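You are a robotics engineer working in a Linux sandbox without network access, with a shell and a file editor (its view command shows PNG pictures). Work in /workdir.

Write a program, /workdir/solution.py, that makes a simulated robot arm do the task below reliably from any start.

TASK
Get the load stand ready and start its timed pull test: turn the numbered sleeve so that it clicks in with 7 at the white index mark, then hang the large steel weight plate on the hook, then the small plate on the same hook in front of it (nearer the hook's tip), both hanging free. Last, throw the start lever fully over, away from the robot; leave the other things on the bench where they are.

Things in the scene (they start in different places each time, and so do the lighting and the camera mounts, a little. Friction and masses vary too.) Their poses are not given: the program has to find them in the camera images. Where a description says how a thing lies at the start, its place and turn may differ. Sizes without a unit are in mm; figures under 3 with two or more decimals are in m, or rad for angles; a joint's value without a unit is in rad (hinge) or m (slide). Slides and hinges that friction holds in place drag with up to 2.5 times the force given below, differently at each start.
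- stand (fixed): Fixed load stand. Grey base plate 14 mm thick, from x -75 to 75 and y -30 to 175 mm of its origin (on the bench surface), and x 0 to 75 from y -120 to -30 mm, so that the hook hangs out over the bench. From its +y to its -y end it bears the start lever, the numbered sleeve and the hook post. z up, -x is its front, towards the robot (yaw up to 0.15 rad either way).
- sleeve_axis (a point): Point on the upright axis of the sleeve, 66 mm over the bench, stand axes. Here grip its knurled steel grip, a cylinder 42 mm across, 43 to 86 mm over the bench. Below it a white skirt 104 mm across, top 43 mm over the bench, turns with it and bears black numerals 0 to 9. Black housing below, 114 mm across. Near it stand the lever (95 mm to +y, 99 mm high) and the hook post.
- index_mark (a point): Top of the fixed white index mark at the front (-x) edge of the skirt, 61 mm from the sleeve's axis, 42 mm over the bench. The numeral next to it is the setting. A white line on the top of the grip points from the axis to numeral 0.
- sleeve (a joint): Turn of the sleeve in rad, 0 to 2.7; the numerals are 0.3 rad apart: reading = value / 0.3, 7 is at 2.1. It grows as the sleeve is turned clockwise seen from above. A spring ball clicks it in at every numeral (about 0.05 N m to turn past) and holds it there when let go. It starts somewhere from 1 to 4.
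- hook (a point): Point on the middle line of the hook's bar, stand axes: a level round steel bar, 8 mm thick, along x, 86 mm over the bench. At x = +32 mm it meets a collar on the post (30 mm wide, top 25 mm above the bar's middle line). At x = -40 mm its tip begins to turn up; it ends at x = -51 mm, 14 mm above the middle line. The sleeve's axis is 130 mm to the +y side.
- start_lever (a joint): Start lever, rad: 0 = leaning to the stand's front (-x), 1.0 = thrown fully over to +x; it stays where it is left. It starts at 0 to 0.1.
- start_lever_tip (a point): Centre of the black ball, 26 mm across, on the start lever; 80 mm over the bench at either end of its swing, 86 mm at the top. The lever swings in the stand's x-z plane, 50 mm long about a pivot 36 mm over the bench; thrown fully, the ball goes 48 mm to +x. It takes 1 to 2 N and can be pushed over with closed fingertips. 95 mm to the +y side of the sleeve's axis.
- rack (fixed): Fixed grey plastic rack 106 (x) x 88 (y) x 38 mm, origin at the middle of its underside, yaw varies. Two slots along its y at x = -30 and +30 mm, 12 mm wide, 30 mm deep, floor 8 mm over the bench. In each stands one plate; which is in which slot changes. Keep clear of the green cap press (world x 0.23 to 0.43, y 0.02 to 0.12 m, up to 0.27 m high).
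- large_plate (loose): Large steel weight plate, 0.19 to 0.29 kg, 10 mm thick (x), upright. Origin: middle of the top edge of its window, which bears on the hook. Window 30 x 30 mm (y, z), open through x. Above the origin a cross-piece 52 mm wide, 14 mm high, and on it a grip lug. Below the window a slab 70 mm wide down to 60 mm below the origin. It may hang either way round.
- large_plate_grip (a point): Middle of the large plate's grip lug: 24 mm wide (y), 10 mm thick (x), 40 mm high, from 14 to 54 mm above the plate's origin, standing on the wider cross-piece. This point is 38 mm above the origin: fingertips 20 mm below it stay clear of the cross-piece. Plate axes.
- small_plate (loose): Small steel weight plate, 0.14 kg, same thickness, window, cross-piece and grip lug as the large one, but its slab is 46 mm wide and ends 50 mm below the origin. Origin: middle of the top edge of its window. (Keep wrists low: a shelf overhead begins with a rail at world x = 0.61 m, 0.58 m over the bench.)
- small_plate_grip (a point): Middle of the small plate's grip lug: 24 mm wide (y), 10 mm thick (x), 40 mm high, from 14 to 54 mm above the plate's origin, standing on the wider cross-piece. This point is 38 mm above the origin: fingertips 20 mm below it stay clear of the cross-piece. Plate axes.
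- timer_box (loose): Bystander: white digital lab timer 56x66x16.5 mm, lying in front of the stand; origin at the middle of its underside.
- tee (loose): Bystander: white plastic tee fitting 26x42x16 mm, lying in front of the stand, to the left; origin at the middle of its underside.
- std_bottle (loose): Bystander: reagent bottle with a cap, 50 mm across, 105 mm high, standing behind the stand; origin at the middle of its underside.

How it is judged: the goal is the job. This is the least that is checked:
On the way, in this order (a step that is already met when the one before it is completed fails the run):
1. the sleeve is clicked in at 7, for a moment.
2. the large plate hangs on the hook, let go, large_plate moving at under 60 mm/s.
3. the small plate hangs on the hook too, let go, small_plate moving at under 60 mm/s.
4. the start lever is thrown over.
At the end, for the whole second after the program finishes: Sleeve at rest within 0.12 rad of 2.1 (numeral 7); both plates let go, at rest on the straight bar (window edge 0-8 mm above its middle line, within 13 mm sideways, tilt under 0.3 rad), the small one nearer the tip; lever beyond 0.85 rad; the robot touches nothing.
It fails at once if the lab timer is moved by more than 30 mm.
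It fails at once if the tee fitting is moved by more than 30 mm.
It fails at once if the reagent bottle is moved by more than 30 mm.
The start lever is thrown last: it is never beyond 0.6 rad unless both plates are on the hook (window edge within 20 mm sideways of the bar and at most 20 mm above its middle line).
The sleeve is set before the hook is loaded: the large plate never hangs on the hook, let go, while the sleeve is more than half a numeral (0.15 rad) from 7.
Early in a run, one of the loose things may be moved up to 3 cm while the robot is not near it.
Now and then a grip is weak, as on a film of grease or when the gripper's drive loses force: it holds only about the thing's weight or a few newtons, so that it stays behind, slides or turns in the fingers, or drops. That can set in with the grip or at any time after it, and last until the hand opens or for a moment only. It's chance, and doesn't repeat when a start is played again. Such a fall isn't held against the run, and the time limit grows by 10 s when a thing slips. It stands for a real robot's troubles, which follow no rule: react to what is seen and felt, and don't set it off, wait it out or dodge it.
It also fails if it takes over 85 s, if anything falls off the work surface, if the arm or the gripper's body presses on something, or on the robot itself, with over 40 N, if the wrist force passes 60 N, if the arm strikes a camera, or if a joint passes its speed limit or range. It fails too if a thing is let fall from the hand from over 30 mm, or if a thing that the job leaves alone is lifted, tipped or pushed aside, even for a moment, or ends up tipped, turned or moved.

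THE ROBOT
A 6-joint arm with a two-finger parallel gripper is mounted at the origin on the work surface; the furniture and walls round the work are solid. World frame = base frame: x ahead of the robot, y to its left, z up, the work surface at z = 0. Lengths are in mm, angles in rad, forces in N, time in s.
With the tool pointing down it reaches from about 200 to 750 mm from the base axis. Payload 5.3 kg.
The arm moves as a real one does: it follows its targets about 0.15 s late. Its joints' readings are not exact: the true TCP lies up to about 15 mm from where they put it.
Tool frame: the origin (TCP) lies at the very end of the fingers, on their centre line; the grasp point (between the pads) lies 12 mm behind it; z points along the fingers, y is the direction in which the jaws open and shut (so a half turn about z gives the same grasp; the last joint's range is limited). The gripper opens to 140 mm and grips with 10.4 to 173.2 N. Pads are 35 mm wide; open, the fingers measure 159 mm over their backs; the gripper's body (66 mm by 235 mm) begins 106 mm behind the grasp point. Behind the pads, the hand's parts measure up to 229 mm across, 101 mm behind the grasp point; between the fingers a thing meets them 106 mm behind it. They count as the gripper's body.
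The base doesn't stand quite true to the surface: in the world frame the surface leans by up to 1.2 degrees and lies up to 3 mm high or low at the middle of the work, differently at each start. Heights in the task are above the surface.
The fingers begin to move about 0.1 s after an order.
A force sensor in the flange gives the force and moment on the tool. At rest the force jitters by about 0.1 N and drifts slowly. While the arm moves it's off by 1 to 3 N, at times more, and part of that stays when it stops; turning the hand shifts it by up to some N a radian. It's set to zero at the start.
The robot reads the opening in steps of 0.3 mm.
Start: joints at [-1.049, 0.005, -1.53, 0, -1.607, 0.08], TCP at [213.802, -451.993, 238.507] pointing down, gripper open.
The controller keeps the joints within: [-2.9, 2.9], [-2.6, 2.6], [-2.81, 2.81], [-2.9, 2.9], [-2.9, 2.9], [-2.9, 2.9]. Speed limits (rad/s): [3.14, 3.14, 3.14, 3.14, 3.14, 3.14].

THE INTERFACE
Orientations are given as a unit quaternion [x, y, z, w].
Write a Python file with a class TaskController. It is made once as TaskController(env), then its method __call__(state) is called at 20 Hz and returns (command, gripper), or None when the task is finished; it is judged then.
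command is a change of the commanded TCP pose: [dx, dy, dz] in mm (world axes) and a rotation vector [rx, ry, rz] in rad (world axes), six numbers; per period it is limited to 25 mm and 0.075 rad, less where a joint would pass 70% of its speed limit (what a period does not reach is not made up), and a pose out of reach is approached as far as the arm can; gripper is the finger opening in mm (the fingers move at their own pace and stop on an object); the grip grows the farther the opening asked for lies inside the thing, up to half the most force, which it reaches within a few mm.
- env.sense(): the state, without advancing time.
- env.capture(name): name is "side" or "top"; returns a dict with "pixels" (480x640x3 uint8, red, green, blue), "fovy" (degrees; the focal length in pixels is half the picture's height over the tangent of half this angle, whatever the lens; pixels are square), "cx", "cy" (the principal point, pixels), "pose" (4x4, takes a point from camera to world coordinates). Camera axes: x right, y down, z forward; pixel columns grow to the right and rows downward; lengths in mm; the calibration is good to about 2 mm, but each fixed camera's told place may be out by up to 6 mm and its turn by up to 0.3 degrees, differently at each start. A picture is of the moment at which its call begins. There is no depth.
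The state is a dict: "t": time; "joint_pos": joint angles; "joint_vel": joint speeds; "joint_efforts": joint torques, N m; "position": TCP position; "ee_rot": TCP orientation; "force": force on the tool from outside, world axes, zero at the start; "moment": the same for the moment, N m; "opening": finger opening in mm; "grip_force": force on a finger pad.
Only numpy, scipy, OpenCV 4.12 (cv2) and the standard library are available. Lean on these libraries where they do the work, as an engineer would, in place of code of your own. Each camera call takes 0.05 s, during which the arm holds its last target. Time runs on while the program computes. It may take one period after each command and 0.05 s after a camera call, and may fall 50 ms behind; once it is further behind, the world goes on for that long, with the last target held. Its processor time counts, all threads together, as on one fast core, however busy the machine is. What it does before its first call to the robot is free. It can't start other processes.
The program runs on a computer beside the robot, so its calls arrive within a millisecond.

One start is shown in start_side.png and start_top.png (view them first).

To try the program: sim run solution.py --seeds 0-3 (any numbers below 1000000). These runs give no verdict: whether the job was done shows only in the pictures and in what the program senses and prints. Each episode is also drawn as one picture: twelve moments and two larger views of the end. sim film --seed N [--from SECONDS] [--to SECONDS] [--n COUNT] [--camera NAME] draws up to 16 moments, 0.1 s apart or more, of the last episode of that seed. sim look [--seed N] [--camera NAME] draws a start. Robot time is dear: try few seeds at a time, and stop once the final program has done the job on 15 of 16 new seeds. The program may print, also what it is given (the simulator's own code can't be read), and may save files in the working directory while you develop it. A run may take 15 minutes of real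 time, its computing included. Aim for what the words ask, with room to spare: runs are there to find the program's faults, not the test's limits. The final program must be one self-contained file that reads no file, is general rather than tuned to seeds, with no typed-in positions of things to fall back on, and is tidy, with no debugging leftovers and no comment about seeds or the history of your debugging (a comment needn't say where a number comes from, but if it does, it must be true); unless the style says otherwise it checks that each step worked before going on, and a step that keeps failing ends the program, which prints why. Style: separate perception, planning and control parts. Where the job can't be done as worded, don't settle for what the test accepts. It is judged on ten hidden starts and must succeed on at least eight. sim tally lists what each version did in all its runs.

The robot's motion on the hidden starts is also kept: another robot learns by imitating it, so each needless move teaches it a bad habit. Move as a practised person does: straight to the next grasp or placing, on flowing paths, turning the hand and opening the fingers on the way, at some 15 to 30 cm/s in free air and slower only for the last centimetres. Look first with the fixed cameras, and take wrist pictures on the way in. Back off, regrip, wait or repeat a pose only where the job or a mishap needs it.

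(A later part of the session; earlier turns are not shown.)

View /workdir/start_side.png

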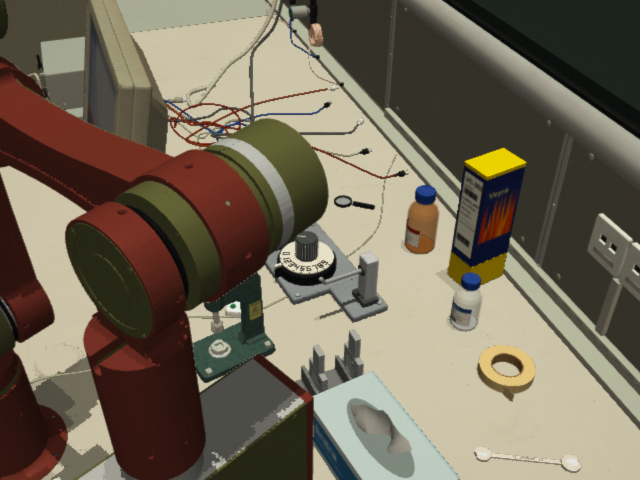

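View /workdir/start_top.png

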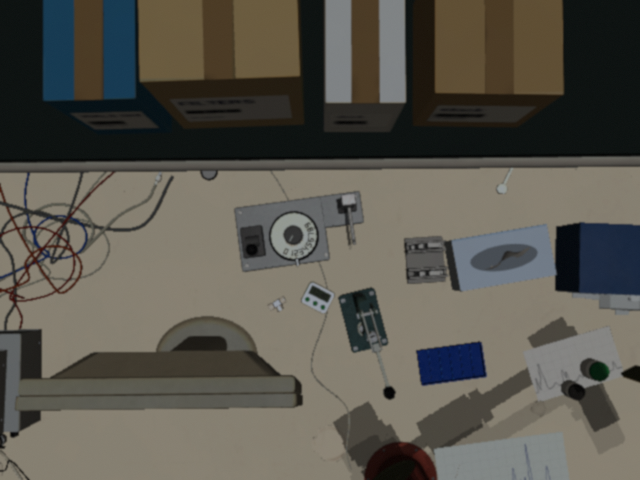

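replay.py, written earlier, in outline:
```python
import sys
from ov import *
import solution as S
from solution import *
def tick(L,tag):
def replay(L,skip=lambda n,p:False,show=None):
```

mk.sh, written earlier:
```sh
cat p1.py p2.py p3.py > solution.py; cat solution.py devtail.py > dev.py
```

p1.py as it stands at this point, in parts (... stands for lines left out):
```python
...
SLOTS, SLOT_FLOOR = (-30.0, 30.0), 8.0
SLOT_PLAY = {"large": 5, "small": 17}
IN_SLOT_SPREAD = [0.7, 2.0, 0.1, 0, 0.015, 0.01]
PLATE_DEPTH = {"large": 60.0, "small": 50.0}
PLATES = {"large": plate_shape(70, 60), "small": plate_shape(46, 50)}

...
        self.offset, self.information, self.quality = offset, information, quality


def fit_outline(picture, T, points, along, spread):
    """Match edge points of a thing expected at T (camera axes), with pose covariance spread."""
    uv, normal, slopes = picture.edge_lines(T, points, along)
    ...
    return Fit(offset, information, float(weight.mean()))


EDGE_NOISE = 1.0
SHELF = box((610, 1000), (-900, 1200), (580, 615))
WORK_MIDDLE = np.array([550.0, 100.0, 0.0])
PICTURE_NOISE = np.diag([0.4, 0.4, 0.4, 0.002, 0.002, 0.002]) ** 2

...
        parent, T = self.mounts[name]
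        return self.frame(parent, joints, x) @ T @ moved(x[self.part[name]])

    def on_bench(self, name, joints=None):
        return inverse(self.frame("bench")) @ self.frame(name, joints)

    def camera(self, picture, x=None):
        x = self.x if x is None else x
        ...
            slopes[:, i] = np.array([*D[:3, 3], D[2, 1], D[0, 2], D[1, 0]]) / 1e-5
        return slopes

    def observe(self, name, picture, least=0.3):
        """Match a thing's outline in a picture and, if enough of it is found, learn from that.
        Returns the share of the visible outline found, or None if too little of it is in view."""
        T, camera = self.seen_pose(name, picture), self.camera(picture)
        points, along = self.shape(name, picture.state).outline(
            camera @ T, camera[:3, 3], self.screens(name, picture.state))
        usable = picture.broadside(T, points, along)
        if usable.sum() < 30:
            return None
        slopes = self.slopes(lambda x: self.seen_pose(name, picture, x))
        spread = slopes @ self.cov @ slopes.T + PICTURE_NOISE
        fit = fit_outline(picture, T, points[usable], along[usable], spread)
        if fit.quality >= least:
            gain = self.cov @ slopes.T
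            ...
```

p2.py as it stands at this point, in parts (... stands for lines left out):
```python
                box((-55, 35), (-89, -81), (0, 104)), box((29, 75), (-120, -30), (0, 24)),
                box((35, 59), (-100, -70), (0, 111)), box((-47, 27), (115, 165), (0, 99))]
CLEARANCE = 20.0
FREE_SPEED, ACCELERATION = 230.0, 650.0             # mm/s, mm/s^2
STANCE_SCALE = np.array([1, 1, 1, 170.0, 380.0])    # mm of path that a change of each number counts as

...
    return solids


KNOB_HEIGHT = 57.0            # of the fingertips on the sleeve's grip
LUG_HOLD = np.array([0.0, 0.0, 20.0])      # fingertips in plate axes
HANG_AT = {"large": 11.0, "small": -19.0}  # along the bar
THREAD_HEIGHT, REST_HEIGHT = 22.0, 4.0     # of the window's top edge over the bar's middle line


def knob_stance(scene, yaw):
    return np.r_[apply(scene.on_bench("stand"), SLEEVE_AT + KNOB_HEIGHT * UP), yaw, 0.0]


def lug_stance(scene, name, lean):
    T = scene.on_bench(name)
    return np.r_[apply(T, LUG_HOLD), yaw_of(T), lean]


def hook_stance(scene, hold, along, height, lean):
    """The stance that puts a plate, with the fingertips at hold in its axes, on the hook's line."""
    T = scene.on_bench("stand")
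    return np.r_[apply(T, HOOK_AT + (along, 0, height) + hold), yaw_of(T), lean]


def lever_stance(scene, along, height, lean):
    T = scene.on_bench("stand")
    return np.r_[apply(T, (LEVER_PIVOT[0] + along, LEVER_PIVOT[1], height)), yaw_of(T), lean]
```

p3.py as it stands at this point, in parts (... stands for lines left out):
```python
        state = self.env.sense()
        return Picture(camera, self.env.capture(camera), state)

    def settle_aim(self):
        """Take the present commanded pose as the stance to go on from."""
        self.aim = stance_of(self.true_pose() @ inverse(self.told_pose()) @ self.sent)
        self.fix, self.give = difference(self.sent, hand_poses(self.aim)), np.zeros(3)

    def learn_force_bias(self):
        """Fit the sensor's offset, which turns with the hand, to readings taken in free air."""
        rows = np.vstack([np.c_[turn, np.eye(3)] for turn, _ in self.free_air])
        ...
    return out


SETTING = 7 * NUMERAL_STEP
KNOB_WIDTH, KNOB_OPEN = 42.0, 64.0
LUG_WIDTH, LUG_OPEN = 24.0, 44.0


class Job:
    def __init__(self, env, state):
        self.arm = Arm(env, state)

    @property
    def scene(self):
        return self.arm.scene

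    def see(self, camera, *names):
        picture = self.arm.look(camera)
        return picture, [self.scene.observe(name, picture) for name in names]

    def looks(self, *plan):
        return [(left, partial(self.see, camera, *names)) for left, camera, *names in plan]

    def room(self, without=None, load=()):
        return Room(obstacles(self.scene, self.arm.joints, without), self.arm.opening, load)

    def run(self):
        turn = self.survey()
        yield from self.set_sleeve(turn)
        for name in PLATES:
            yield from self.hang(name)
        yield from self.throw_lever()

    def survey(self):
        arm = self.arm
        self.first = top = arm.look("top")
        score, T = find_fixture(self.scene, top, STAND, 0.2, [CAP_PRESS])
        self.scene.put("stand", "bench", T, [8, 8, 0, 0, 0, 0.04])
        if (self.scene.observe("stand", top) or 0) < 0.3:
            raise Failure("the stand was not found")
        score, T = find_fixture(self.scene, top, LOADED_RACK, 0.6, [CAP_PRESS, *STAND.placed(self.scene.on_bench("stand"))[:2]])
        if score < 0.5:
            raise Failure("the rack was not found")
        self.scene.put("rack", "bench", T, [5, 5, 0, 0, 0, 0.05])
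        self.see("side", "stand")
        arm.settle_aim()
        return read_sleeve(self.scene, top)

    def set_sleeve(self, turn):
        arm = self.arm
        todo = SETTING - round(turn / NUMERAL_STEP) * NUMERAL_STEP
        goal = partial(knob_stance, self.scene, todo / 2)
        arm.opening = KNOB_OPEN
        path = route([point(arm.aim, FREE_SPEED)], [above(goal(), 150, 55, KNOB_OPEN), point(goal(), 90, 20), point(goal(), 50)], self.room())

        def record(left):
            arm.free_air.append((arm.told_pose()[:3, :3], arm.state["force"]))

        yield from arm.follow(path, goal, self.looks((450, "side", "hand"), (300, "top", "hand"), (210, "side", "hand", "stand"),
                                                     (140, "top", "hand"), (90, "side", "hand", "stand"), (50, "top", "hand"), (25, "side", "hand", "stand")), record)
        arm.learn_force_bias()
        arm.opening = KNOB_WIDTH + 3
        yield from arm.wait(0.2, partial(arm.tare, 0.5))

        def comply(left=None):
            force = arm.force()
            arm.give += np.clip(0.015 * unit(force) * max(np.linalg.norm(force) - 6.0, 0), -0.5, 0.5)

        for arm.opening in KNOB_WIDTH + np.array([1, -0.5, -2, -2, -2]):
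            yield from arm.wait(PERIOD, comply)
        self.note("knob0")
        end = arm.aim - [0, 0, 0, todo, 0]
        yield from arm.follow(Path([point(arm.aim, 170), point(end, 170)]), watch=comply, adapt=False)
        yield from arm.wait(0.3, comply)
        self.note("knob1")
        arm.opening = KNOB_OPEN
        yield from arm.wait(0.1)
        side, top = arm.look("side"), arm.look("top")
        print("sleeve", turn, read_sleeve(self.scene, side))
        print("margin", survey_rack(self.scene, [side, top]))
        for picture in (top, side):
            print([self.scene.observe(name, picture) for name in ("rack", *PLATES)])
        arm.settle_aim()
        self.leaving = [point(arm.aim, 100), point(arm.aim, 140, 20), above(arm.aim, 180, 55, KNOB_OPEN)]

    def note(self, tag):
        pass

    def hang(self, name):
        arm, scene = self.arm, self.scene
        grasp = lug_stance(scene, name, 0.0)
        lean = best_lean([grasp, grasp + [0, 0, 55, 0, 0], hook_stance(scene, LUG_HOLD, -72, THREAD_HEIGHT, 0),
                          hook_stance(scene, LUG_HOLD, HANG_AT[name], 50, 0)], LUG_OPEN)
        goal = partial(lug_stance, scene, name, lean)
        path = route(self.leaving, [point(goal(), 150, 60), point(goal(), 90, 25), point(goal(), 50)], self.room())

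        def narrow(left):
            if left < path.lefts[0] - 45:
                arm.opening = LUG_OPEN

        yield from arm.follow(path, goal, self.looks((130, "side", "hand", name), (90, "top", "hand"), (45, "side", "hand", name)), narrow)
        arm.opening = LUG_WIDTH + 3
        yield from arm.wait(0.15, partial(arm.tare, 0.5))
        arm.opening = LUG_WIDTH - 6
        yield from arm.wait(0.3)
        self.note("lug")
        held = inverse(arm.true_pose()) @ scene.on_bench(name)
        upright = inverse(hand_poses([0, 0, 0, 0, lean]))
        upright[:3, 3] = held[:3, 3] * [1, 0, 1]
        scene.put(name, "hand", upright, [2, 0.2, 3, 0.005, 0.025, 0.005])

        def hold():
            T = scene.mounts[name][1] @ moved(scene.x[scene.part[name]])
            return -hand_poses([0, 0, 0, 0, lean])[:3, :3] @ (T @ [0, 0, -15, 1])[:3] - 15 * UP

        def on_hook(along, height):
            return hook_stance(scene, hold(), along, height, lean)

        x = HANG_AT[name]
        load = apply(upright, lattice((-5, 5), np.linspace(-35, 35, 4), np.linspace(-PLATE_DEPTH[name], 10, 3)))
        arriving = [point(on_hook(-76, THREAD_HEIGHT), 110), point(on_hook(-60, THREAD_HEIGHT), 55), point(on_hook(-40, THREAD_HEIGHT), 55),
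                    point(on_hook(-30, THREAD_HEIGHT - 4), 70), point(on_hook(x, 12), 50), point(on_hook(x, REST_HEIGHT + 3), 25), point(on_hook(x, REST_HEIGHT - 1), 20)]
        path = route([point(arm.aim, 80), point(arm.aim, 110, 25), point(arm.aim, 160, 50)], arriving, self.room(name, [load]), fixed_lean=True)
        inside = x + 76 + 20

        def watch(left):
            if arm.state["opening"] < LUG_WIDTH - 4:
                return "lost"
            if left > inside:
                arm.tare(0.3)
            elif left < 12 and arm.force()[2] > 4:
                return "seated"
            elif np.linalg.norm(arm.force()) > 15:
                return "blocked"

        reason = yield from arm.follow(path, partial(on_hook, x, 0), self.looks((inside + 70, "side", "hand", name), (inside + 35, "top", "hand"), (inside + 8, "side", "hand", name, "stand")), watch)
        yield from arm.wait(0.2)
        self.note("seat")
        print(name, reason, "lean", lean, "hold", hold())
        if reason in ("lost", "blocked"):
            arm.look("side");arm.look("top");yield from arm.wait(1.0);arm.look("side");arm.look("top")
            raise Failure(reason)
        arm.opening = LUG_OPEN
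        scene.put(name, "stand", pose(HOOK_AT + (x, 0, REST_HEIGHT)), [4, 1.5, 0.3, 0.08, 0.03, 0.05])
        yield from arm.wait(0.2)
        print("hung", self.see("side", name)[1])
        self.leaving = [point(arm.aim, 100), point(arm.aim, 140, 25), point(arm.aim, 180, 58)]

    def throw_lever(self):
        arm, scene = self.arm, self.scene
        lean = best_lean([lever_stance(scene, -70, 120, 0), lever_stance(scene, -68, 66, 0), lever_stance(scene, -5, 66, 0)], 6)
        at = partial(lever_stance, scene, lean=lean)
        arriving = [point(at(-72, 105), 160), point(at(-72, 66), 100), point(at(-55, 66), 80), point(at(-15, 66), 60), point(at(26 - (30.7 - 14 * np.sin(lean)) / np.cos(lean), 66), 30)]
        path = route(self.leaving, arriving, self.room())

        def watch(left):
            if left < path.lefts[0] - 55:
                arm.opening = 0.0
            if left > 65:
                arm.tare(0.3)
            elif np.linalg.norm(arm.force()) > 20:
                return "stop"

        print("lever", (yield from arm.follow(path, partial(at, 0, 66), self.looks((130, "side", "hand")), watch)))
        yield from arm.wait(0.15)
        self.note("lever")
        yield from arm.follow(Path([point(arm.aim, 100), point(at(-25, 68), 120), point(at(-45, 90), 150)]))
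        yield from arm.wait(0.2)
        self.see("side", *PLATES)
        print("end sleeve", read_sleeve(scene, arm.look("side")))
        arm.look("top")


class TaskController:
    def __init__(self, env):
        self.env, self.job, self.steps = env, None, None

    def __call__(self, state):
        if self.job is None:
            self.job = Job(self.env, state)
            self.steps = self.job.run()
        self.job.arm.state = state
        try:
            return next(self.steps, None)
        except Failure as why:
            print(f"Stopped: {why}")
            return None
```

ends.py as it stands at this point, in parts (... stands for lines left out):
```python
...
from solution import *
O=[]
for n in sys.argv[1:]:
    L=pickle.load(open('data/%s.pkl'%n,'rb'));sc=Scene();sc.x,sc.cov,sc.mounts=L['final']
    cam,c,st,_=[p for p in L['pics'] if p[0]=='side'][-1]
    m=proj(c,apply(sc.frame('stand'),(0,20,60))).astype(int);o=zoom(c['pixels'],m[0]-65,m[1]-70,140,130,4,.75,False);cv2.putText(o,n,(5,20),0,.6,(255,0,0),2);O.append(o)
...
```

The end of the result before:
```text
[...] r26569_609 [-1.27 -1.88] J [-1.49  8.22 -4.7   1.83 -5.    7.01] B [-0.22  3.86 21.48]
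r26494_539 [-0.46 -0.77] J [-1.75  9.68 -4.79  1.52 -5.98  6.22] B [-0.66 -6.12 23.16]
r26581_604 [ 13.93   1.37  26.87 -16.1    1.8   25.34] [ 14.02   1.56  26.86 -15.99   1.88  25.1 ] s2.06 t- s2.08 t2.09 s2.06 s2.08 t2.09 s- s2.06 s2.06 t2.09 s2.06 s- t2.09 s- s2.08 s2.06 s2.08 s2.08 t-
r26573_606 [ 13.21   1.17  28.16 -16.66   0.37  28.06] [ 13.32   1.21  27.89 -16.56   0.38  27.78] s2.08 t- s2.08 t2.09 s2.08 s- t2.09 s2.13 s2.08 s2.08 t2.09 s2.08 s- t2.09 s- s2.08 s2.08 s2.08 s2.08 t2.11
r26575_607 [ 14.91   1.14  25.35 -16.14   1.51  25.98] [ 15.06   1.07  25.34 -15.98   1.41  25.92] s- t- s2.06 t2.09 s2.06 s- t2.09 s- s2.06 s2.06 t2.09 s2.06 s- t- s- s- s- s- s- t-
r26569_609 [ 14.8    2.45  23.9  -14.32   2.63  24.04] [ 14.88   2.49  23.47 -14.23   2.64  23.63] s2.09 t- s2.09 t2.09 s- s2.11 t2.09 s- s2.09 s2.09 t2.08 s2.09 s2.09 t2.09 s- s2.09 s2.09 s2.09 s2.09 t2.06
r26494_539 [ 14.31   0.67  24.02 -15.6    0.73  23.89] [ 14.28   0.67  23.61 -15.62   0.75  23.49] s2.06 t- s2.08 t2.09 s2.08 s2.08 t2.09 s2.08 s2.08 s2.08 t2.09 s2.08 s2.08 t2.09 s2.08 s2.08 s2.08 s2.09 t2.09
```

```bash
cd /workdir; python3 - <<'E'
s=open('p1.py').read()
s=s.replace('''    def on_bench(self''','''    def mounted(self, name):
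        """Pose of a thing in its parent's axes."""
        return self.mounts[name][1] @ moved(self.x[self.part[name]])

    def relative(self, name, to, joints=None):
        return inverse(self.frame(to, joints)) @ self.frame(name, joints)

    def on_bench(self''').replace('''        return inverse(self.frame("bench")) @ self.frame(name, joints)
''','''        return self.relative(name, "bench", joints)
''')
s+='''

def read_lever(scene, picture):
    """Angle of the start lever (rad), from where its black ball shows."""
    T = scene.seen_pose("stand", picture)
    angles = np.arange(0, 1.01, 0.05)
    balls = apply(T, LEVER_PIVOT + 50 * np.c_[np.sin(angles - 0.5), 0 * angles, np.cos(angles - 0.5)])
    round_about = np.arange(32) * np.pi / 16
    normal = np.c_[np.cos(round_about), np.sin(round_about)]
    rims = picture.project(balls)[:, None] + normal * BALL_RADIUS * picture.focal / balls[:, None, 2:]
    cores = 0.3 * rims.mean(1, keepdims=True) + 0.7 * rims
    reach = np.zeros(2, int)
    corner, size = window(rims.reshape(-1, 2), reach + 3)
    maps = picture.edge_maps(corner, size)
    outline = np.array([edge_scores(maps, corner, rim, normal, reach).max() for rim in rims])
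    return angles[(outline - 0.5 * np.log(picture.sample(cores).mean((1, 2)) + 25)).argmax()]


def best_change(scene, name, pictures, changes, reach=2):
    """Of some small changes (own axes) to a thing's pose, the one whose outline best matches the
    pictures, give or take reach pixels; None if the thing is hidden."""
    total, reach = np.zeros(len(changes)), np.array([reach, reach])
    for picture in pictures:
        T, points, along = scene.in_view(name, picture)
        if len(points) < FEWEST_POINTS:
            continue
        thin = slice(None, None, len(points) // 130 + 1)
        outlines = [picture.edge_lines(T @ change, points[thin], along[thin])[:2] for change in changes]
        corner, size = window(np.vstack([uv for uv, _ in outlines]), reach)
        maps = picture.edge_maps(corner, size)
        total += [edge_scores(maps, corner, *outline, reach).max() for outline in outlines]
    return changes[total.argmax()] if total.any() else None


def refind(scene, name, pictures, parent, T, changes, spread):
    """Look for a plate near T (in its parent's axes), trying some changes of its pose.
    Returns the share of its outline found, and its pose in the parent's axes."""
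    trial = scene.copy()
    trial.put(name, parent, T, spread)
    change = best_change(trial, name, pictures, changes)
    if change is None:
        return None, T
    trial.put(name, parent, T @ change, spread)
    found = [share for share in (trial.observe(name, picture, least=0.2) for picture in pictures) if share is not None]
    return (np.mean(found) if found else None), trial.mounted(name)


def refind_held(scene, name, picture):
    """Look for a held plate that may have slid or swung in the fingers."""
    changes = [pose(LUG_HOLD) @ pose(turn=(0, swing, 0)) @ pose(-LUG_HOLD - slide * UP)
               for swing in (0, -0.1, 0.1, -0.2, 0.2) for slide in range(0, 30, 4)]
    return refind(scene, name, [picture], "hand", scene.mounted(name), changes, [2, 0.1, 2.5, 0, 0.05, 0])


def refind_hung(scene, name, pictures, places):
    """Look for a plate on the hook, at some places along the bar and at any roll about it."""
    middle = np.mean(places)
    changes = [pose((along - middle, 0, -REST_HEIGHT), (roll, 0, 0)) @ pose((0, -8 * roll, REST_HEIGHT))
               for along in places for roll in np.arange(-0.48, 0.49, 0.08 if len(places) == 1 else 0.24)]
    return refind(scene, name, pictures, "stand", pose(HOOK_AT + (middle, 0, REST_HEIGHT)), changes, ON_HOOK_SPREAD)
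'''
s=s.replace('''    def observe(self, name, picture, least=0.3):''','''    def in_view(self, name, picture):
        """A thing's pose in camera axes, and the points of its outline that the picture should show."""
        T, camera = self.seen_pose(name, picture), self.camera(picture)
        points, along = self.shape(name, picture.state).outline(
            camera @ T, camera[:3, 3], self.screens(name, picture.state))
        usable = picture.broadside(T, points, along)
        return T, points[usable], along[usable]

    def observe(self, name, picture, least=0.3):''')
s=s.replace('''        T, camera = self.seen_pose(name, picture), self.camera(picture)
        points, along = self.shape(name, picture.state).outline(
            camera @ T, camera[:3, 3], self.screens(name, picture.state))
        usable = picture.broadside(T, points, along)
        if usable.sum() < 30:
''','''        T, points, along = self.in_view(name, picture)
        if len(points) < FEWEST_POINTS:
''').replace("fit_outline(picture, T, points[usable], along[usable], spread)","fit_outline(picture, T, points, along, spread)")
s=s.replace("EDGE_NOISE = 1.0\n","EDGE_NOISE = 1.0\nFEWEST_POINTS = 30\n")
s=s.replace("PLATE_DEPTH = ","""ON_HOOK_SPREAD = [2.5, 1.2, 0.3, 0.05, 0.03, 0.05]
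BALL_RADIUS = 13.0
LUG_HOLD = np.array([0.0, 0.0, 20.0])      # fingertips in plate axes
REST_HEIGHT = 4.0                          # of a hanging plate's origin over the bar's middle line
PLATE_DEPTH = """)
open('p1.py','w').write(s)

s=open('p2.py').read()
a=s.index('KNOB_HEIGHT = ')
s=s[:a]+'''KNOB_HEIGHT = 57.0            # of the fingertips on the sleeve's grip
PUSH_HEIGHT = 66.0            # of the fingertips pushing the lever
BEFORE_HOOK = -76.0           # along the bar: where a plate is lined up with it
PAST_BEND = -36.0
THREAD_HEIGHT = 22.0          # of a plate's origin over the bar's middle line, as it passes the tip


def knob_stance(scene, yaw):
    return np.r_[apply(scene.on_bench("stand"), SLEEVE_AT + KNOB_HEIGHT * UP), yaw, 0.0]


def lug_stance(scene, name, lean):
    T = scene.on_bench(name)
    return np.r_[apply(T, LUG_HOLD), yaw_of(T), lean]


def nominal_hold(lean):
    """Pose of a plate in the axes of a hand that has gripped its lug at this lean."""
    return inverse(hand_poses(np.r_[LUG_HOLD, 0, lean]))


def hook_stance(scene, hold, along, height):
    """The stance that puts a held plate upright on the hook's line."""
    return stance_of(scene.on_bench("stand") @ pose(HOOK_AT + (along, 0, height)) @ inverse(hold))


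def carrying_lean(scene, name, along, opening):
    """One lean of the hand that does for taking a plate and for hanging it."""
    grasp, hold = lug_stance(scene, name, 0.0), nominal_hold(0.0)
    return best_lean([grasp, grasp + np.r_[55 * UP, 0, 0], hook_stance(scene, hold, BEFORE_HOOK, THREAD_HEIGHT),
                      hook_stance(scene, hold, along, 50)], opening)


def threading(scene, hold, along):
    """Control points from before the hook's tip, over the bend and slantwise down until the plate
    must have met the bar.  The slant keeps the joints from reversing, which would jog the plate."""
    steps = [(BEFORE_HOOK, THREAD_HEIGHT, 120), (-60, THREAD_HEIGHT, 60), (-44, THREAD_HEIGHT, 55),
             (along - 13, REST_HEIGHT + 9, 50), (along - 2, REST_HEIGHT + 1.5, 22), (along + 3, REST_HEIGHT - 2, 18)]
    return [point(hook_stance(scene, hold, x, z), speed) for x, z, speed in steps]


def lever_stance(scene, along, lean, rise=0.0):
    T = scene.on_bench("stand")
    return np.r_[apply(T, (*LEVER_PIVOT[:2] + (along, 0), PUSH_HEIGHT + rise)), yaw_of(T), lean]


def lever_reach(angle, lean):
    """Where along the lever's swing the fingertips are when their edge touches its ball."""
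    x, z = 50 * np.sin(angle - 0.5), LEVER_PIVOT[2] + 50 * np.cos(angle - 0.5)
    return x - (BALL_RADIUS + 17.7 - (z - PUSH_HEIGHT) * np.sin(lean)) / np.cos(lean)
'''
s=s.replace("FREE_SPEED, ACCELERATION = 230.0, 650.0","FREE_SPEED, ACCELERATION = 250.0, 700.0")
open('p2.py','w').write(s)

s=open('p3.py').read()
s=s[:s.index('SETTING = ')]
s=s.replace('''    def learn_force_bias''','''    def halt(self):
        """Give up the rest of the commanded way: stay where the arm now is."""
        self.aim, self.give = stance_of(self.true_pose()), np.zeros(3)
        self.fix = difference(self.told_pose(), hand_poses(self.aim))

    def comply(self, left=None):
        """Give way to forces from outside."""
        force = self.force()
        self.give += np.clip(0.015 * unit(force) * max(np.linalg.norm(force) - 6.0, 0), -0.5, 0.5)

    def learn_force_bias''')
a=s.index('    def settle_aim');b=s.index('    def halt');s=s[:a]+s[b:]
s+='''SETTING = 7 * NUMERAL_STEP
KNOB_WIDTH, KNOB_OPEN = 42.0, 64.0
LUG_WIDTH, LUG_OPEN = 24.0, 44.0
LARGE_AT, PLATE_SPACING = 13.0, 35.0     # along the bar
MOST_ROLL = 0.22
ROLL_PER_MM = {"large": 0.07, "small": 0.16}   # of a plate hung off its middle
GOOD_MATCH = 0.36
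BUMP = 22.0                              # N: more than any free move shows
TRIES = 4


class Job:
    """The steps of the task, each with its check."""

    def __init__(self, env, state):
        self.arm = Arm(env, state)
        self.scene = self.arm.scene
        self.turn = None
        self.way_out = []
        self.aside = {name: 0.0 for name in PLATES}

    def run(self):
        self.survey()
        for _ in self.tries("the sleeve does not stay at 7"):
            yield from self.turn_sleeve()
            if self.sleeve_is_set():
                yield from self.reach_plate("large")
            if self.sleeve_is_set():
                break
        yield from self.hang("large")
        yield from self.reach_plate("small")
        yield from self.hang("small")
        yield from self.throw_lever()

    @staticmethod
    def tries(why):
        yield from range(TRIES)
        raise Failure(why)

    def note(self, tag):
        pass

    def see(self, camera, *names):
        picture = self.arm.look(camera)
        for name in names:
            self.scene.observe(name, picture)
        return picture

    def looks(self, *plan):
        return [(left, partial(self.see, camera, *names)) for left, camera, *names in plan]

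    def go(self, arriving, opening, goal, looks=(), watch=None):
        """Move the empty hand from where it is, by a way in, setting the fingers once they are clear."""
        arm = self.arm
        leaving = [point(arm.aim, 120), *self.way_out]
        room = Room(obstacles(self.scene, arm.joints), max(opening, min(arm.opening, KNOB_OPEN)))
        path = route(leaving, arriving, room)
        clear = path.left(0) - (leaving[-1][2] - leaving[0][2])

        def watch_all(left):
            if left <= clear:
                arm.opening = opening
            if np.linalg.norm(arm.force()) > 1.5 * BUMP:
                return "bumped"
            return watch(left) if watch else None

        self.way_out = []
        reason = yield from arm.follow(path, goal, looks, watch_all)
        if reason == "bumped":
            arm.halt()
            yield from arm.wait(0.3)
            raise Failure("the hand ran into something")
        return reason

    def survey(self):
        scene, top = self.scene, self.arm.look("top")
        _, T = find_fixture(scene, top, STAND, 0.2, [CAP_PRESS])
        scene.put("stand", "bench", T, [8, 8, 0, 0, 0, 0.04])
        if (scene.observe("stand", top) or 0) < GOOD_MATCH:
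            raise Failure("the stand was not found")
        score, T = find_fixture(scene, top, LOADED_RACK, 0.6, [CAP_PRESS, *STAND.placed(scene.on_bench("stand"))[:2]])
        if score < 0.5:
            raise Failure("the rack was not found")
        scene.put("rack", "bench", T, [5, 5, 0, 0, 0, 0.05])
        self.check_sleeve(self.see("side", "stand"))
        self.check_sleeve(top)
        if self.turn is None:
            raise Failure("the sleeve's numerals can't be read")
        self.first_top = top
        self.arm.halt()

    def check_sleeve(self, picture):
        turn = read_sleeve(self.scene, picture)
        if turn is not None:
            self.turn = turn

    def sleeve_is_set(self):
        return abs(self.turn - SETTING) < 0.085

    def turn_sleeve(self):
        arm, scene = self.arm, self.scene
        clicked = round(self.turn / NUMERAL_STEP) * NUMERAL_STEP
        start = clicked if abs(clicked - self.turn) < 0.05 else self.turn
        todo = SETTING - start
        goal = partial(knob_stance, scene, todo / 2)
        if np.linalg.norm(goal()[:3] - arm.aim[:3]) < 10:
            yield from arm.follow(Path([point(arm.aim, 170), point(goal(), 170)]))
        else:
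            looks = self.looks((450, "side", "hand"), (300, "top", "hand"), (210, "side", "hand", "stand"),
                               (140, "top", "hand"), (80, "side", "hand", "stand"), (30, "side", "hand"))
            way_in = [above(goal(), 160, 55, KNOB_OPEN), point(goal(), 100, 20), point(goal(), 60)]
            yield from self.go(way_in, KNOB_OPEN, goal, looks, arm.note_force)
            arm.learn_force_bias()

        arm.opening = KNOB_WIDTH + 3
        yield from arm.wait(0.2, partial(arm.tare, 0.5))
        for arm.opening in KNOB_WIDTH + np.array([1, -0.5, -2, -2, -2, -2]):
            yield from arm.wait(PERIOD, arm.comply)
        self.note("knob0")
        grips, torques = [arm.state], []

        def feel(left=None):
            arm.comply()
            torques.append(arm.state["moment"][2] - grips[0]["moment"][2])

        end = arm.aim - [0, 0, 0, todo + 0.02 * np.sign(todo), 0]
        yield from arm.follow(Path([point(arm.aim, 170), point(end, 170)]), watch=feel, adapt=False)
        yield from arm.wait(0.15, feel)
        arm.opening = KNOB_OPEN
        yield from arm.wait(0.1, feel)
        self.note("knob1")
        for state in (*grips, arm.state):
            if abs(state["opening"] - KNOB_WIDTH) < 1.5:
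                scene.feel_knob(state["joint_pos"])
        clicks = np.count_nonzero(np.diff((np.abs(torques) > 0.35).astype(int)) > 0)
        self.turn = clicked + np.sign(todo) * clicks * NUMERAL_STEP
        arm.halt()
        yield from arm.wait(PERIOD)
        side = arm.look("side")
        self.check_sleeve(side)
        print("clicks", clicks, todo / .3, self.turn)
        if "large" not in scene.mounts:
            self.find_plates(side)
        self.way_out = [point(arm.aim, 150, 20), above(arm.aim, 190, 55, KNOB_OPEN)]

    def find_plates(self, side):
        top = self.arm.look("top")
        if len(self.scene.in_view("rack", top)[1]) < 0.8 * len(self.scene.in_view("rack", self.first_top)[1]):
            top = self.first_top
        print("margin", survey_rack(self.scene, [top, side]), top is self.first_top)
        for picture in (top, side):
            for name in ("rack", *PLATES):
                self.scene.observe(name, picture)

    def place_on_bar(self, name):
        if name == "large":
            return LARGE_AT
        return np.clip(self.scene.mounted("large")[0, 3] - PLATE_SPACING, -28, -18)

    def reach_plate(self, name):
        """Bring the open fingers to either side of an upright plate's lug."""
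        arm, scene = self.arm, self.scene
        goal = partial(lug_stance, scene, name, carrying_lean(scene, name, self.place_on_bar(name), LUG_OPEN))

        def look(camera):
            picture = self.see(camera, "hand", name)
            if name == "large":
                self.check_sleeve(picture)

        if np.linalg.norm(goal()[:2] - arm.aim[:2]) < 7:
            arm.opening, self.way_out = LUG_OPEN, []
            yield from arm.wait(0.15)
            yield from arm.follow(Path([point(arm.aim, 100), point(goal(), 60)]))
            return
        if scene.mounts[name][0] == "rack":
            scene.put(name, "rack", scene.mounted(name), np.add(IN_SLOT_SPREAD, [0, 3, 0, 0, 0, 0]))
        looks = [(left, partial(look, camera)) for left, camera in ((130, "side"), (85, "top"), (45, "side"))]
        way_in = [point(goal(), 160, 60), point(goal(), 100, 25), point(goal(), 60)]
        yield from self.go(way_in, LUG_OPEN, goal, looks)

    def hang(self, name):
        """With the fingers at a plate's lug: take it and hang it, going after it if it gets away."""
        for _ in self.tries(f"the {name} plate does not stay on the hook"):
            if (yield from self.grip(name)):
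                yield from self.carry(name)
            yield from self.let_go(name)
            if self.hangs_well(name):
                return
            yield from self.reach_plate(name)

    def grip(self, name):
        arm, scene = self.arm, self.scene
        arm.opening = LUG_WIDTH + 3
        yield from arm.wait(0.15, partial(arm.tare, 0.5))
        arm.opening = LUG_WIDTH - 6
        yield from arm.wait(0.2)
        self.note("lug")
        self.came_from = scene.mounts[name][0], scene.mounted(name)
        hold = nominal_hold(stance_of(arm.true_pose())[4])
        hold[[0, 2], 3] = scene.relative(name, "hand", arm.joints)[[0, 2], 3]
        scene.put(name, "hand", hold, np.zeros(6))
        return self.holding()

    def holding(self):
        return self.arm.state["opening"] > LUG_WIDTH - 3

    def check_hold(self, name):
        """See whether the plate has moved in the fingers."""
        picture = self.see("side", "hand")
        share, hold = refind_held(self.scene, name, picture)
        slip = offset_of(inverse(self.scene.mounted(name)) @ hold)
        print("  hold", share and round(share, 2), slip)
        if (share or 0) > GOOD_MATCH and (np.linalg.norm(slip[:3]) > 2.5 or abs(slip[4]) > 0.05):
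            self.scene.put(name, "hand", hold, np.zeros(6))

    def carry(self, name):
        """Take the held plate to the hook and set it down on the bar, or lose it on the way."""
        arm, scene = self.arm, self.scene
        along, check = self.place_on_bar(name), partial(self.check_hold, name)
        stand = scene.on_bench("stand")[:3, :3]

        def plate_at():
            return scene.relative(name, "stand", arm.joints)[:3, 3] - HOOK_AT

        def goal():
            return hook_stance(scene, scene.mounted(name), along, 0)

        def watch(left):
            if not self.holding():
                return "lost"
            x, y, _ = plate_at()
            force = arm.force() @ stand
            if abs(y) > 15 or x < BEFORE_HOOK + 10:
                arm.tare(0.25)
            elif x > along - 6 and force[2] > 3.5:
                return "seated"
            elif np.linalg.norm(force) > 9:
                return "blocked"
            return "blocked" if np.linalg.norm(force) > BUMP else None

        for attempt in self.tries(f"the {name} plate does not go onto the hook"):
            hold, (x, y, z) = scene.mounted(name), plate_at()
            way_in = threading(scene, hold, along)
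            for control in way_in:
                control[:3] += self.aside[name] * stand[:, 1]
            looks, on_line = [], abs(y) < 15 and 0 < z < 45
            if on_line and x > PAST_BEND:
                over = point(hook_stance(scene, hold, min(x, along - 10), REST_HEIGHT + 7), 50)
                path = Path([point(arm.aim, 40), over, *way_in[-2:]])
            elif on_line and x > BEFORE_HOOK - 10:
                back = arm.aim - np.r_[stand[:, 0] * (x - BEFORE_HOOK - 6), 0, 0]
                yield from arm.follow(Path([point(arm.aim, 60), point(back, 60)]))
                check()
                path = Path([point(arm.aim, 50), *threading(scene, scene.mounted(name), along)[1:]])
            else:
                load = apply(hold, lattice((-5, 5), np.linspace(-35, 35, 4), np.linspace(-PLATE_DEPTH[name], 10, 3)))
                room = Room(obstacles(scene, arm.joints, name), LUG_WIDTH, [load])
                lift = [point(arm.aim, 90), point(arm.aim, 130, 26), point(arm.aim, 170, 52)]
                path = route(lift, way_in, room, fixed_lean=True)
                lined_up = along - BEFORE_HOOK + 8
                looks = [(path.left(0) - 50, check), (lined_up + 45, partial(self.see, "top", "hand")), (lined_up, check)]
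            reason = yield from arm.follow(path, goal, looks, watch)
            for _ in range(6):
                if reason is None:
                    yield from arm.wait(PERIOD)
                    reason = watch(0)
            self.note("seat")
            print(name, reason, "lean", arm.aim[4], plate_at())
            if reason is not None:
                arm.halt()
            if reason != "blocked":
                return
            yield from arm.wait(0.2)
            if not self.holding():
                return
            check()

    def let_go(self, name):
        """Open the fingers, and find where the plate then is."""
        arm, scene = self.arm, self.scene
        x = scene.relative(name, "stand", arm.joints)[0, 3]
        places = [x] if self.holding() else np.arange(-35, 28, 5.0)
        arm.opening = LUG_OPEN
        yield from arm.wait(0.15)
        self.way_out = [point(arm.aim, 150, 28), point(arm.aim, 190, 62)]
        side = arm.look("side")
        share, T = refind_hung(scene, name, [side], places)
        print("hung", share, offset_of(T))
        if (share or 0) > GOOD_MATCH:
            scene.put(name, "stand", T, ON_HOOK_SPREAD)
            return
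        slides = [pose((0, slide, 0)) for slide in range(-16, 17, 4)]
        share, T = refind(scene, name, [side], *self.came_from, slides, IN_SLOT_SPREAD)
        print("rack", share)
        if (share or 0) > GOOD_MATCH:
            scene.put(name, self.came_from[0], T, IN_SLOT_SPREAD)
            return
        yield from arm.wait(1.0)
        arm.look("side"), arm.look("top")
        raise Failure(f"the {name} plate has fallen")

    def hangs_well(self, name):
        if self.scene.mounts[name][0] != "stand":
            return False
        return abs(self.scene.mounted(name)[0, 3] - self.place_on_bar(name)) < 9

    def throw_lever(self):
        arm, scene = self.arm, self.scene
        lean = best_lean([lever_stance(scene, -70, 0, 55), lever_stance(scene, -70, 0), lever_stance(scene, -5, 0)], 0)
        at = partial(lever_stance, scene, lean=lean)
        first, last = lever_reach(0.0, lean), lever_reach(1.0, lean)

        def watch(left):
            if left > last - first + 15:
                arm.tare(0.3)
            return "at its stop" if np.linalg.norm(arm.force()) > 18 else None

        def inspect():
            pictures = [arm.look("top")]
            for name in PLATES:
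                share, T = refind_hung(scene, name, pictures, [scene.mounted(name)[0, 3]])
                print("  inspect", name, share, offset_of(T) - np.r_[HOOK_AT, 0, 0, 0])

        for attempt in self.tries("the lever does not stay over"):
            push = [point(at(first - 14), 110), point(at(first), 80), point(at(last - 8), 70),
                    point(at(last + 1.5 + 2 * attempt), 30)]
            if attempt == 0:
                yield from self.go([point(at(first - 14, rise=40), 170), *push], 0.0, partial(at, 0),
                                   [(170, partial(self.see, "side", "hand")), (95, inspect)], watch)
            else:
                yield from arm.follow(Path([point(arm.aim, 80), *push[-2:]]), watch=watch)
            yield from arm.wait(0.15)
            self.note("lever")
            arm.halt()
            yield from arm.follow(Path([point(arm.aim, 120), point(at(last - 30), 120)]))
            yield from arm.wait(0.1)
            angle = read_lever(scene, arm.look("side"))
            print("lever", angle)
            if angle > 0.89:
                break
        for _ in range(6):
            inspect()
            yield from arm.wait(0.1)
        arm.look("side")


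'''+open('p3.py').read().split('\n\n\nclass TaskController')[1].join(['class TaskController',''])
s=s.replace('''    def learn_force_bias''','''    def note_force(self, left=None):
        self.free_air.append((self.told_pose()[:3, :3], self.state["force"]))

    def learn_force_bias''')
open('p3.py','w').write(s)
E
sh mk.sh; cat > t7.py <<'E'
from replay import *
for n in sys.argv[1:]:
    L=pickle.load(open('data/%s.pkl'%n,'rb'));rd=[]
    for cam,c,st,sn in L['pics'][2:]:
        p=Picture(cam,c,st);s2=Scene();s2.x,s2.cov,s2.mounts=sn
        if cam=='side': rd.append('%.2f'%read_lever(s2,p))
    print(*rd)
E
python3 t7.py r26581_604 r26573_606 r26575_607 r26569_609 r26494_539; sim run dev.py --seeds 10,0,4,9
```

```text
0.65 0.05 0.05 0.05 0.05 0.05 0.05 0.05 0.10 0.05 0.05 0.05 0.00 0.65 0.10 0.05 0.95 0.95
0.10 0.10 0.10 0.10 0.75 0.10 0.10 0.15 0.70 0.10 0.10 0.10 0.00 0.90 0.10 0.10 1.00 1.00
0.10 0.10 0.10 0.05 1.00 0.10 0.10 0.10 0.10 0.10 0.10 0.10 0.10 0.10 0.10 0.10 1.00 1.00
0.10 0.55 0.05 0.05 0.10 0.75 0.00 0.05 0.40 0.10 0.05 0.10 0.10 1.00 0.10 0.10 1.00 1.00
0.00 0.00 0.00 0.00 0.00 0.00 0.00 0.00 0.00 0.00 0.00 0.00 0.00 0.00 0.00 0.00 0.40
seed 10: ran (21.62 s, 0.32 s of it while the program computed)
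  peaks (forces smoothed over 0.04 s; joint_speed as a share of its limit): {'wrist_N': 16.29, 'joint_speed': 0.35}
  printed:
    knob0 t=6.1 [  0.5   -1.02 -11.1 ] F [ 1.52 -0.65 -0.35] grip 50.5 41.3 40.0 give [0. 0. 0.]
    knob1 t=7.5 [ -1.07  -1.99 -11.15] F [ -8.14 -11.96   1.84] grip 52.0 41.3 64.0 give [-0.6  -1.4   0.11]
    clicks 3 3.0000000000000004 2.129301687433082
    margin 0.066363335 False
    lug t=10.5 [-107.89 -103.32   88.56] F [0.01 1.86 0.81] grip 86.6 23.4 18.0 give [0. 0. 0.]
      hold 0.22 [  7.71  -0.   -29.68   0.    -0.09   0.  ]
      hold 0.37 [ 0.09  0.   -1.93  0.    0.02  0.  ]
    seat t=13.4 [13.07 -0.3  25.1 ] F [-3.3   0.13  6.2 ] grip 86.6 23.4 18.0 give [0. 0. 0.]
    large seated lean 0.2996686970130426 [13.59 -0.3   4.53]
    hung 0.42007752344826704 [ 14.71 -84.63  90.03   0.02  -0.01   0.  ]
    lug t=16.1 [-164.78  -85.47   78.93] F [-1.24 -1.19  4.45] grip 86.5 23.4 18.0 give [0. 0. 0.]
      hold 0.37 [ 1.14 -0.   -8.4   0.   -0.01  0.  ]
      hold 0.3 [-0.72  0.    2.18  0.    0.01  0.  ]
    seat t=19.0 [-17.56  -0.04  31.93] F [-0.92 -0.95  0.18] grip 86.5 23.4 18.0 give [0. 0. 0.]
    small None lean 0.1870581523594863 [-17.27  -0.03   2.59]
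    hung 0.3565530304037081 [-17.61 -85.66  90.01   0.12  -0.02  -0.  ]
    rack 0.2445103217885717
    Stopped: the small plate has fallen
    LOG r26910_894 stand [653.18 168.09   0.02] rack [518.32  72.08  -0.31]
seed 0: ran (17.81 s, 0.36 s of it while the program computed)
  peaks (forces smoothed over 0.04 s; joint_speed as a share of its limit): {'wrist_N': 11.33, 'joint_speed': 0.35}
  printed:
    knob0 t=6.0 [  0.22   0.38 -11.17] F [-1.45 -0.85  4.95] grip 51.7 41.3 40.0 give [0. 0. 0.]
    knob1 t=8.0 [  0.38  -0.26 -11.17] F [-2.7  -3.42  6.07] grip 52.5 41.3 64.0 give [-0.09 -0.1   0.21]
    clicks 5 5.0 2.1467549799530254
    margin 0.2272377 False
    lug t=11.6 [ -57.99 -305.77   88.67] F [0.05 1.19 1.76] grip 85.9 23.4 18.0 give [0. 0. 0.]
      hold 0.38 [ 0.52  0.    0.03  0.   -0.01  0.  ]
      hold 0.37 [ 0.37  0.    0.62  0.   -0.02  0.  ]
    seat t=15.2 [12.5  -1.05 25.65] F [-7.46 -2.42 11.34] grip 86.0 23.4 18.0 give [0. 0. 0.]
    large seated lean 0.041050323657092255 [12.62 -1.08  4.97]
    hung 0.35403238198469494 [ 14.95 -85.49  90.01   0.09  -0.01  -0.01]
    rack 0.16979550887462058
    Stopped: the large plate has fallen
    LOG r26905_896 stand [536.27 240.81   0.14] rack [492.77 -68.72   0.04]
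seed 4: ran (25.75 s, 0.3 s of it while the program computed)
  peaks (forces smoothed over 0.04 s; joint_speed as a share of its limit): {'wrist_N': 9.11, 'joint_speed': 0.35}
  printed:
    knob0 t=6.0 [  0.69  -0.01 -10.92] F [-1.23  0.02  1.51] grip 49.1 41.0 40.0 give [0. 0. 0.]
    knob1 t=7.4 [  0.49  -0.46 -10.97] F [-1.9   0.89  6.62] grip 49.5 41.0 64.0 give [0. 0. 0.]
    clicks 3 3.0000000000000004 2.1467549799530254
    margin 0.3092234 False
    lug t=10.6 [  15.57 -210.32   88.88] F [-0.37 -0.12  2.63] grip 86.5 23.4 18.0 give [0. 0. 0.]
      hold 0.51 [ 0.34  0.   -1.19  0.    0.01  0.  ]
      hold 0.62 [ 0.31  0.01  0.14  0.   -0.01  0.  ]
    seat t=14.4 [14.06 -0.2  25.08] F [-5.67  0.2   8.67] grip 86.5 23.4 18.0 give [0. 0. 0.]
    large seated lean 0.24128124792478656 [13.95 -0.2   4.2 ]
    hung 0.5134977271642229 [ 14.92 -85.31  90.03   0.05  -0.01   0.  ]
    lug t=16.9 [ -44.4  -215.85   78.81] F [-0.96 -0.64  2.7 ] grip 86.6 23.4 18.0 give [0. 0. 0.]
      hold 0.43 [ 0.72 -0.   -3.82  0.    0.01  0.  ]
      hold 0.59 [ 0.08  0.    2.69  0.   -0.02  0.  ]
    seat t=19.6 [-18.4   -0.3   25.24] F [-3.29  0.98  6.13] grip 86.6 23.4 18.0 give [0. 0. 0.]
    small seated lean 0.15340802371899148 [-17.95  -0.3    3.29]
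    hung 0.5880737333642643 [-17.73 -84.38  90.04   0.02  -0.01   0.01]
      inspect large 0.5321305628693054 [15.05 -0.07  4.    0.01 -0.    0.01]
      inspect small 0.601904285980844 [-17.82  -0.23   4.     0.02  -0.     0.01]
    lever t=22.9 [-15.54 139.84  65.86] F [-2.24  0.69 -1.77] grip 1.5 0.6 0.0 give [0. 0. 0.]
    lever 0.9500000000000001
      inspect large 0.5287598241316827 [15.08 -0.14  4.    0.01 -0.    0.01]
      inspect small 0.6026650722214554 [-17.83  -0.26   4.     0.02  -0.     0.01]
      inspect large 0.5287533336187197 [15.06 -0.11  4.    0.01 -0.    0.01]
      inspect small 0.6007450014275685 [-17.83  -0.23   4.     0.02  -0.     0.01]
      inspect large 0.5317775128598795 [15.06 -0.12  4.    0.01 -0.    0.01]
      inspect small 0.6025472047130761 [-17.81  -0.24   4.     0.02  -0.     0.01]
      inspect large 0.5419688575610638 [15.08 -0.13  4.    0.01 -0.    0.01]
      inspect small 0.5865257213226853 [-17.8   -0.25   4.     0.02  -0.     0.01]
      inspect large 0.5389453254644321 [15.05 -0.14  4.    0.01 -0.    0.01]
      inspect small 0.6081024766416159 [-17.84  -0.29   4.     0.02  -0.     0.01]
      inspect large 0.5395547582473937 [15.06 -0.06  4.    0.01 -0.    0.01]
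      inspect small 0.6034130140808255 [-17.83  -0.22   4.     0.02  -0.     0.01]
    LOG r26918_898 stand [643.04 164.46  -0.13] rack [601.22 -44.84  -0.03]
seed 9: ran (24.7 s, 0.3 s of it while the program computed)
  peaks (forces smoothed over 0.04 s; joint_speed as a share of its limit): {'wrist_N': 21.26, 'joint_speed': 0.35}
  printed:
    knob0 t=5.7 [-0.15  0.06 -9.91] F [-5.26  0.72  2.19] grip 49.6 41.0 40.0 give [0. 0. 0.]
    knob1 t=7.4 [ -1.02  -1.15 -10.14] F [-10.15  -5.1   17.82] grip 50.8 41.0 64.0 give [-1.77 -1.02  1.72]
    clicks 4 4.000000000000001 2.129301687433082
    margin 0.14301443 False
    lug t=10.6 [-135.48 -172.88   88.79] F [-0.41  0.53  2.59] grip 86.5 23.4 18.0 give [0. 0. 0.]
      hold 0.54 [ 0.27  0.01 -2.39  0.   -0.01  0.  ]
      hold 0.55 [-0.06  0.    0.57  0.   -0.02  0.  ]
    seat t=13.7 [13.   -0.27 25.66] F [-6.63  0.88  8.81] grip 86.5 23.4 18.0 give [0. 0. 0.]
    large seated lean 0.22144788102911842 [12.74 -0.27  4.86]
    hung 0.5489709020242939 [ 14.01 -85.02  90.07   0.04  -0.01  -0.  ]
    lug t=16.1 [ -76.05 -181.5    78.74] F [-0.53 -0.37  2.2 ] grip 86.6 23.4 18.0 give [0. 0. 0.]
      hold 0.49 [ 0.42 -0.   -0.7   0.   -0.01  0.  ]
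      hold 0.56 [ 0.54  0.   -0.97  0.   -0.02  0.  ]
    seat t=18.6 [-20.37  -0.3   25.03] F [-3.89  0.5   7.44] grip 86.6 23.4 18.0 give [0. 0. 0.]
    small seated lean 0.14111206323302927 [-20.49  -0.31   4.29]
    hung 0.49288553925971224 [-18.99 -85.2   90.05   0.03  -0.01  -0.01]
      inspect large 0.6403195296488996 [14.26 -0.2   4.    0.02  0.01  0.01]
      inspect small 0.6003817713963637 [-18.67  -0.44   3.97   0.04  -0.01   0.  ]
    lever t=21.9 [-16.31 139.81  65.89] F [-4.62  0.54 -3.1 ] grip 1.6 0.6 0.0 give [0. 0. 0.]
    lever 1.0
      inspect large 0.6431592249830138 [14.25 -0.25  4.    0.02  0.01  0.01]
      inspect small 0.5986314385648988 [-18.68  -0.41   3.97   0.04  -0.01   0.  ]
      inspect large 0.6320731893395012 [14.24 -0.22  4.    0.02  0.01  0.01]
      inspect small 0.5902109835801832 [-18.68  -0.46   3.97   0.04  -0.01   0.  ]
      inspect large 0.6365684529147778 [14.25 -0.22  4.    0.02  0.01  0.01]
      inspect small 0.6043359599030368 [-18.65  -0.44   3.97   0.04  -0.01   0.  ]
      inspect large 0.6382293175952556 [14.25 -0.22  4.    0.02  0.01  0.01]
      inspect small 0.5921695189524878 [-18.68  -0.44   3.97   0.04  -0.01   0.  ]
      inspect large 0.6446044179752555 [14.25 -0.27  4.    0.02  0.01  0.01]
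      inspect small 0.597466622284966 [-18.63  -0.43   3.97   0.04  -0.01   0.  ]
      inspect large 0.6305607833490046 [14.25 -0.25  4.    0.02  0.01  0.01]
      inspect small 0.598686620858586 [-18.67  -0.45   3.97   0.04  -0.01   0.  ]
    LOG r26936_900 stand [621.01 113.41   0.01] rack [516.48 -63.49  -0.16]
seed 0 drawn, picture: /workdir/pics/film_22_0.png
seed 4 drawn, picture: /workdir/pics/film_22_4.png
seed 9 drawn, picture: /workdir/pics/film_22_9.png
seed 10 drawn, picture: /workdir/pics/film_22_10.png
4 run
```

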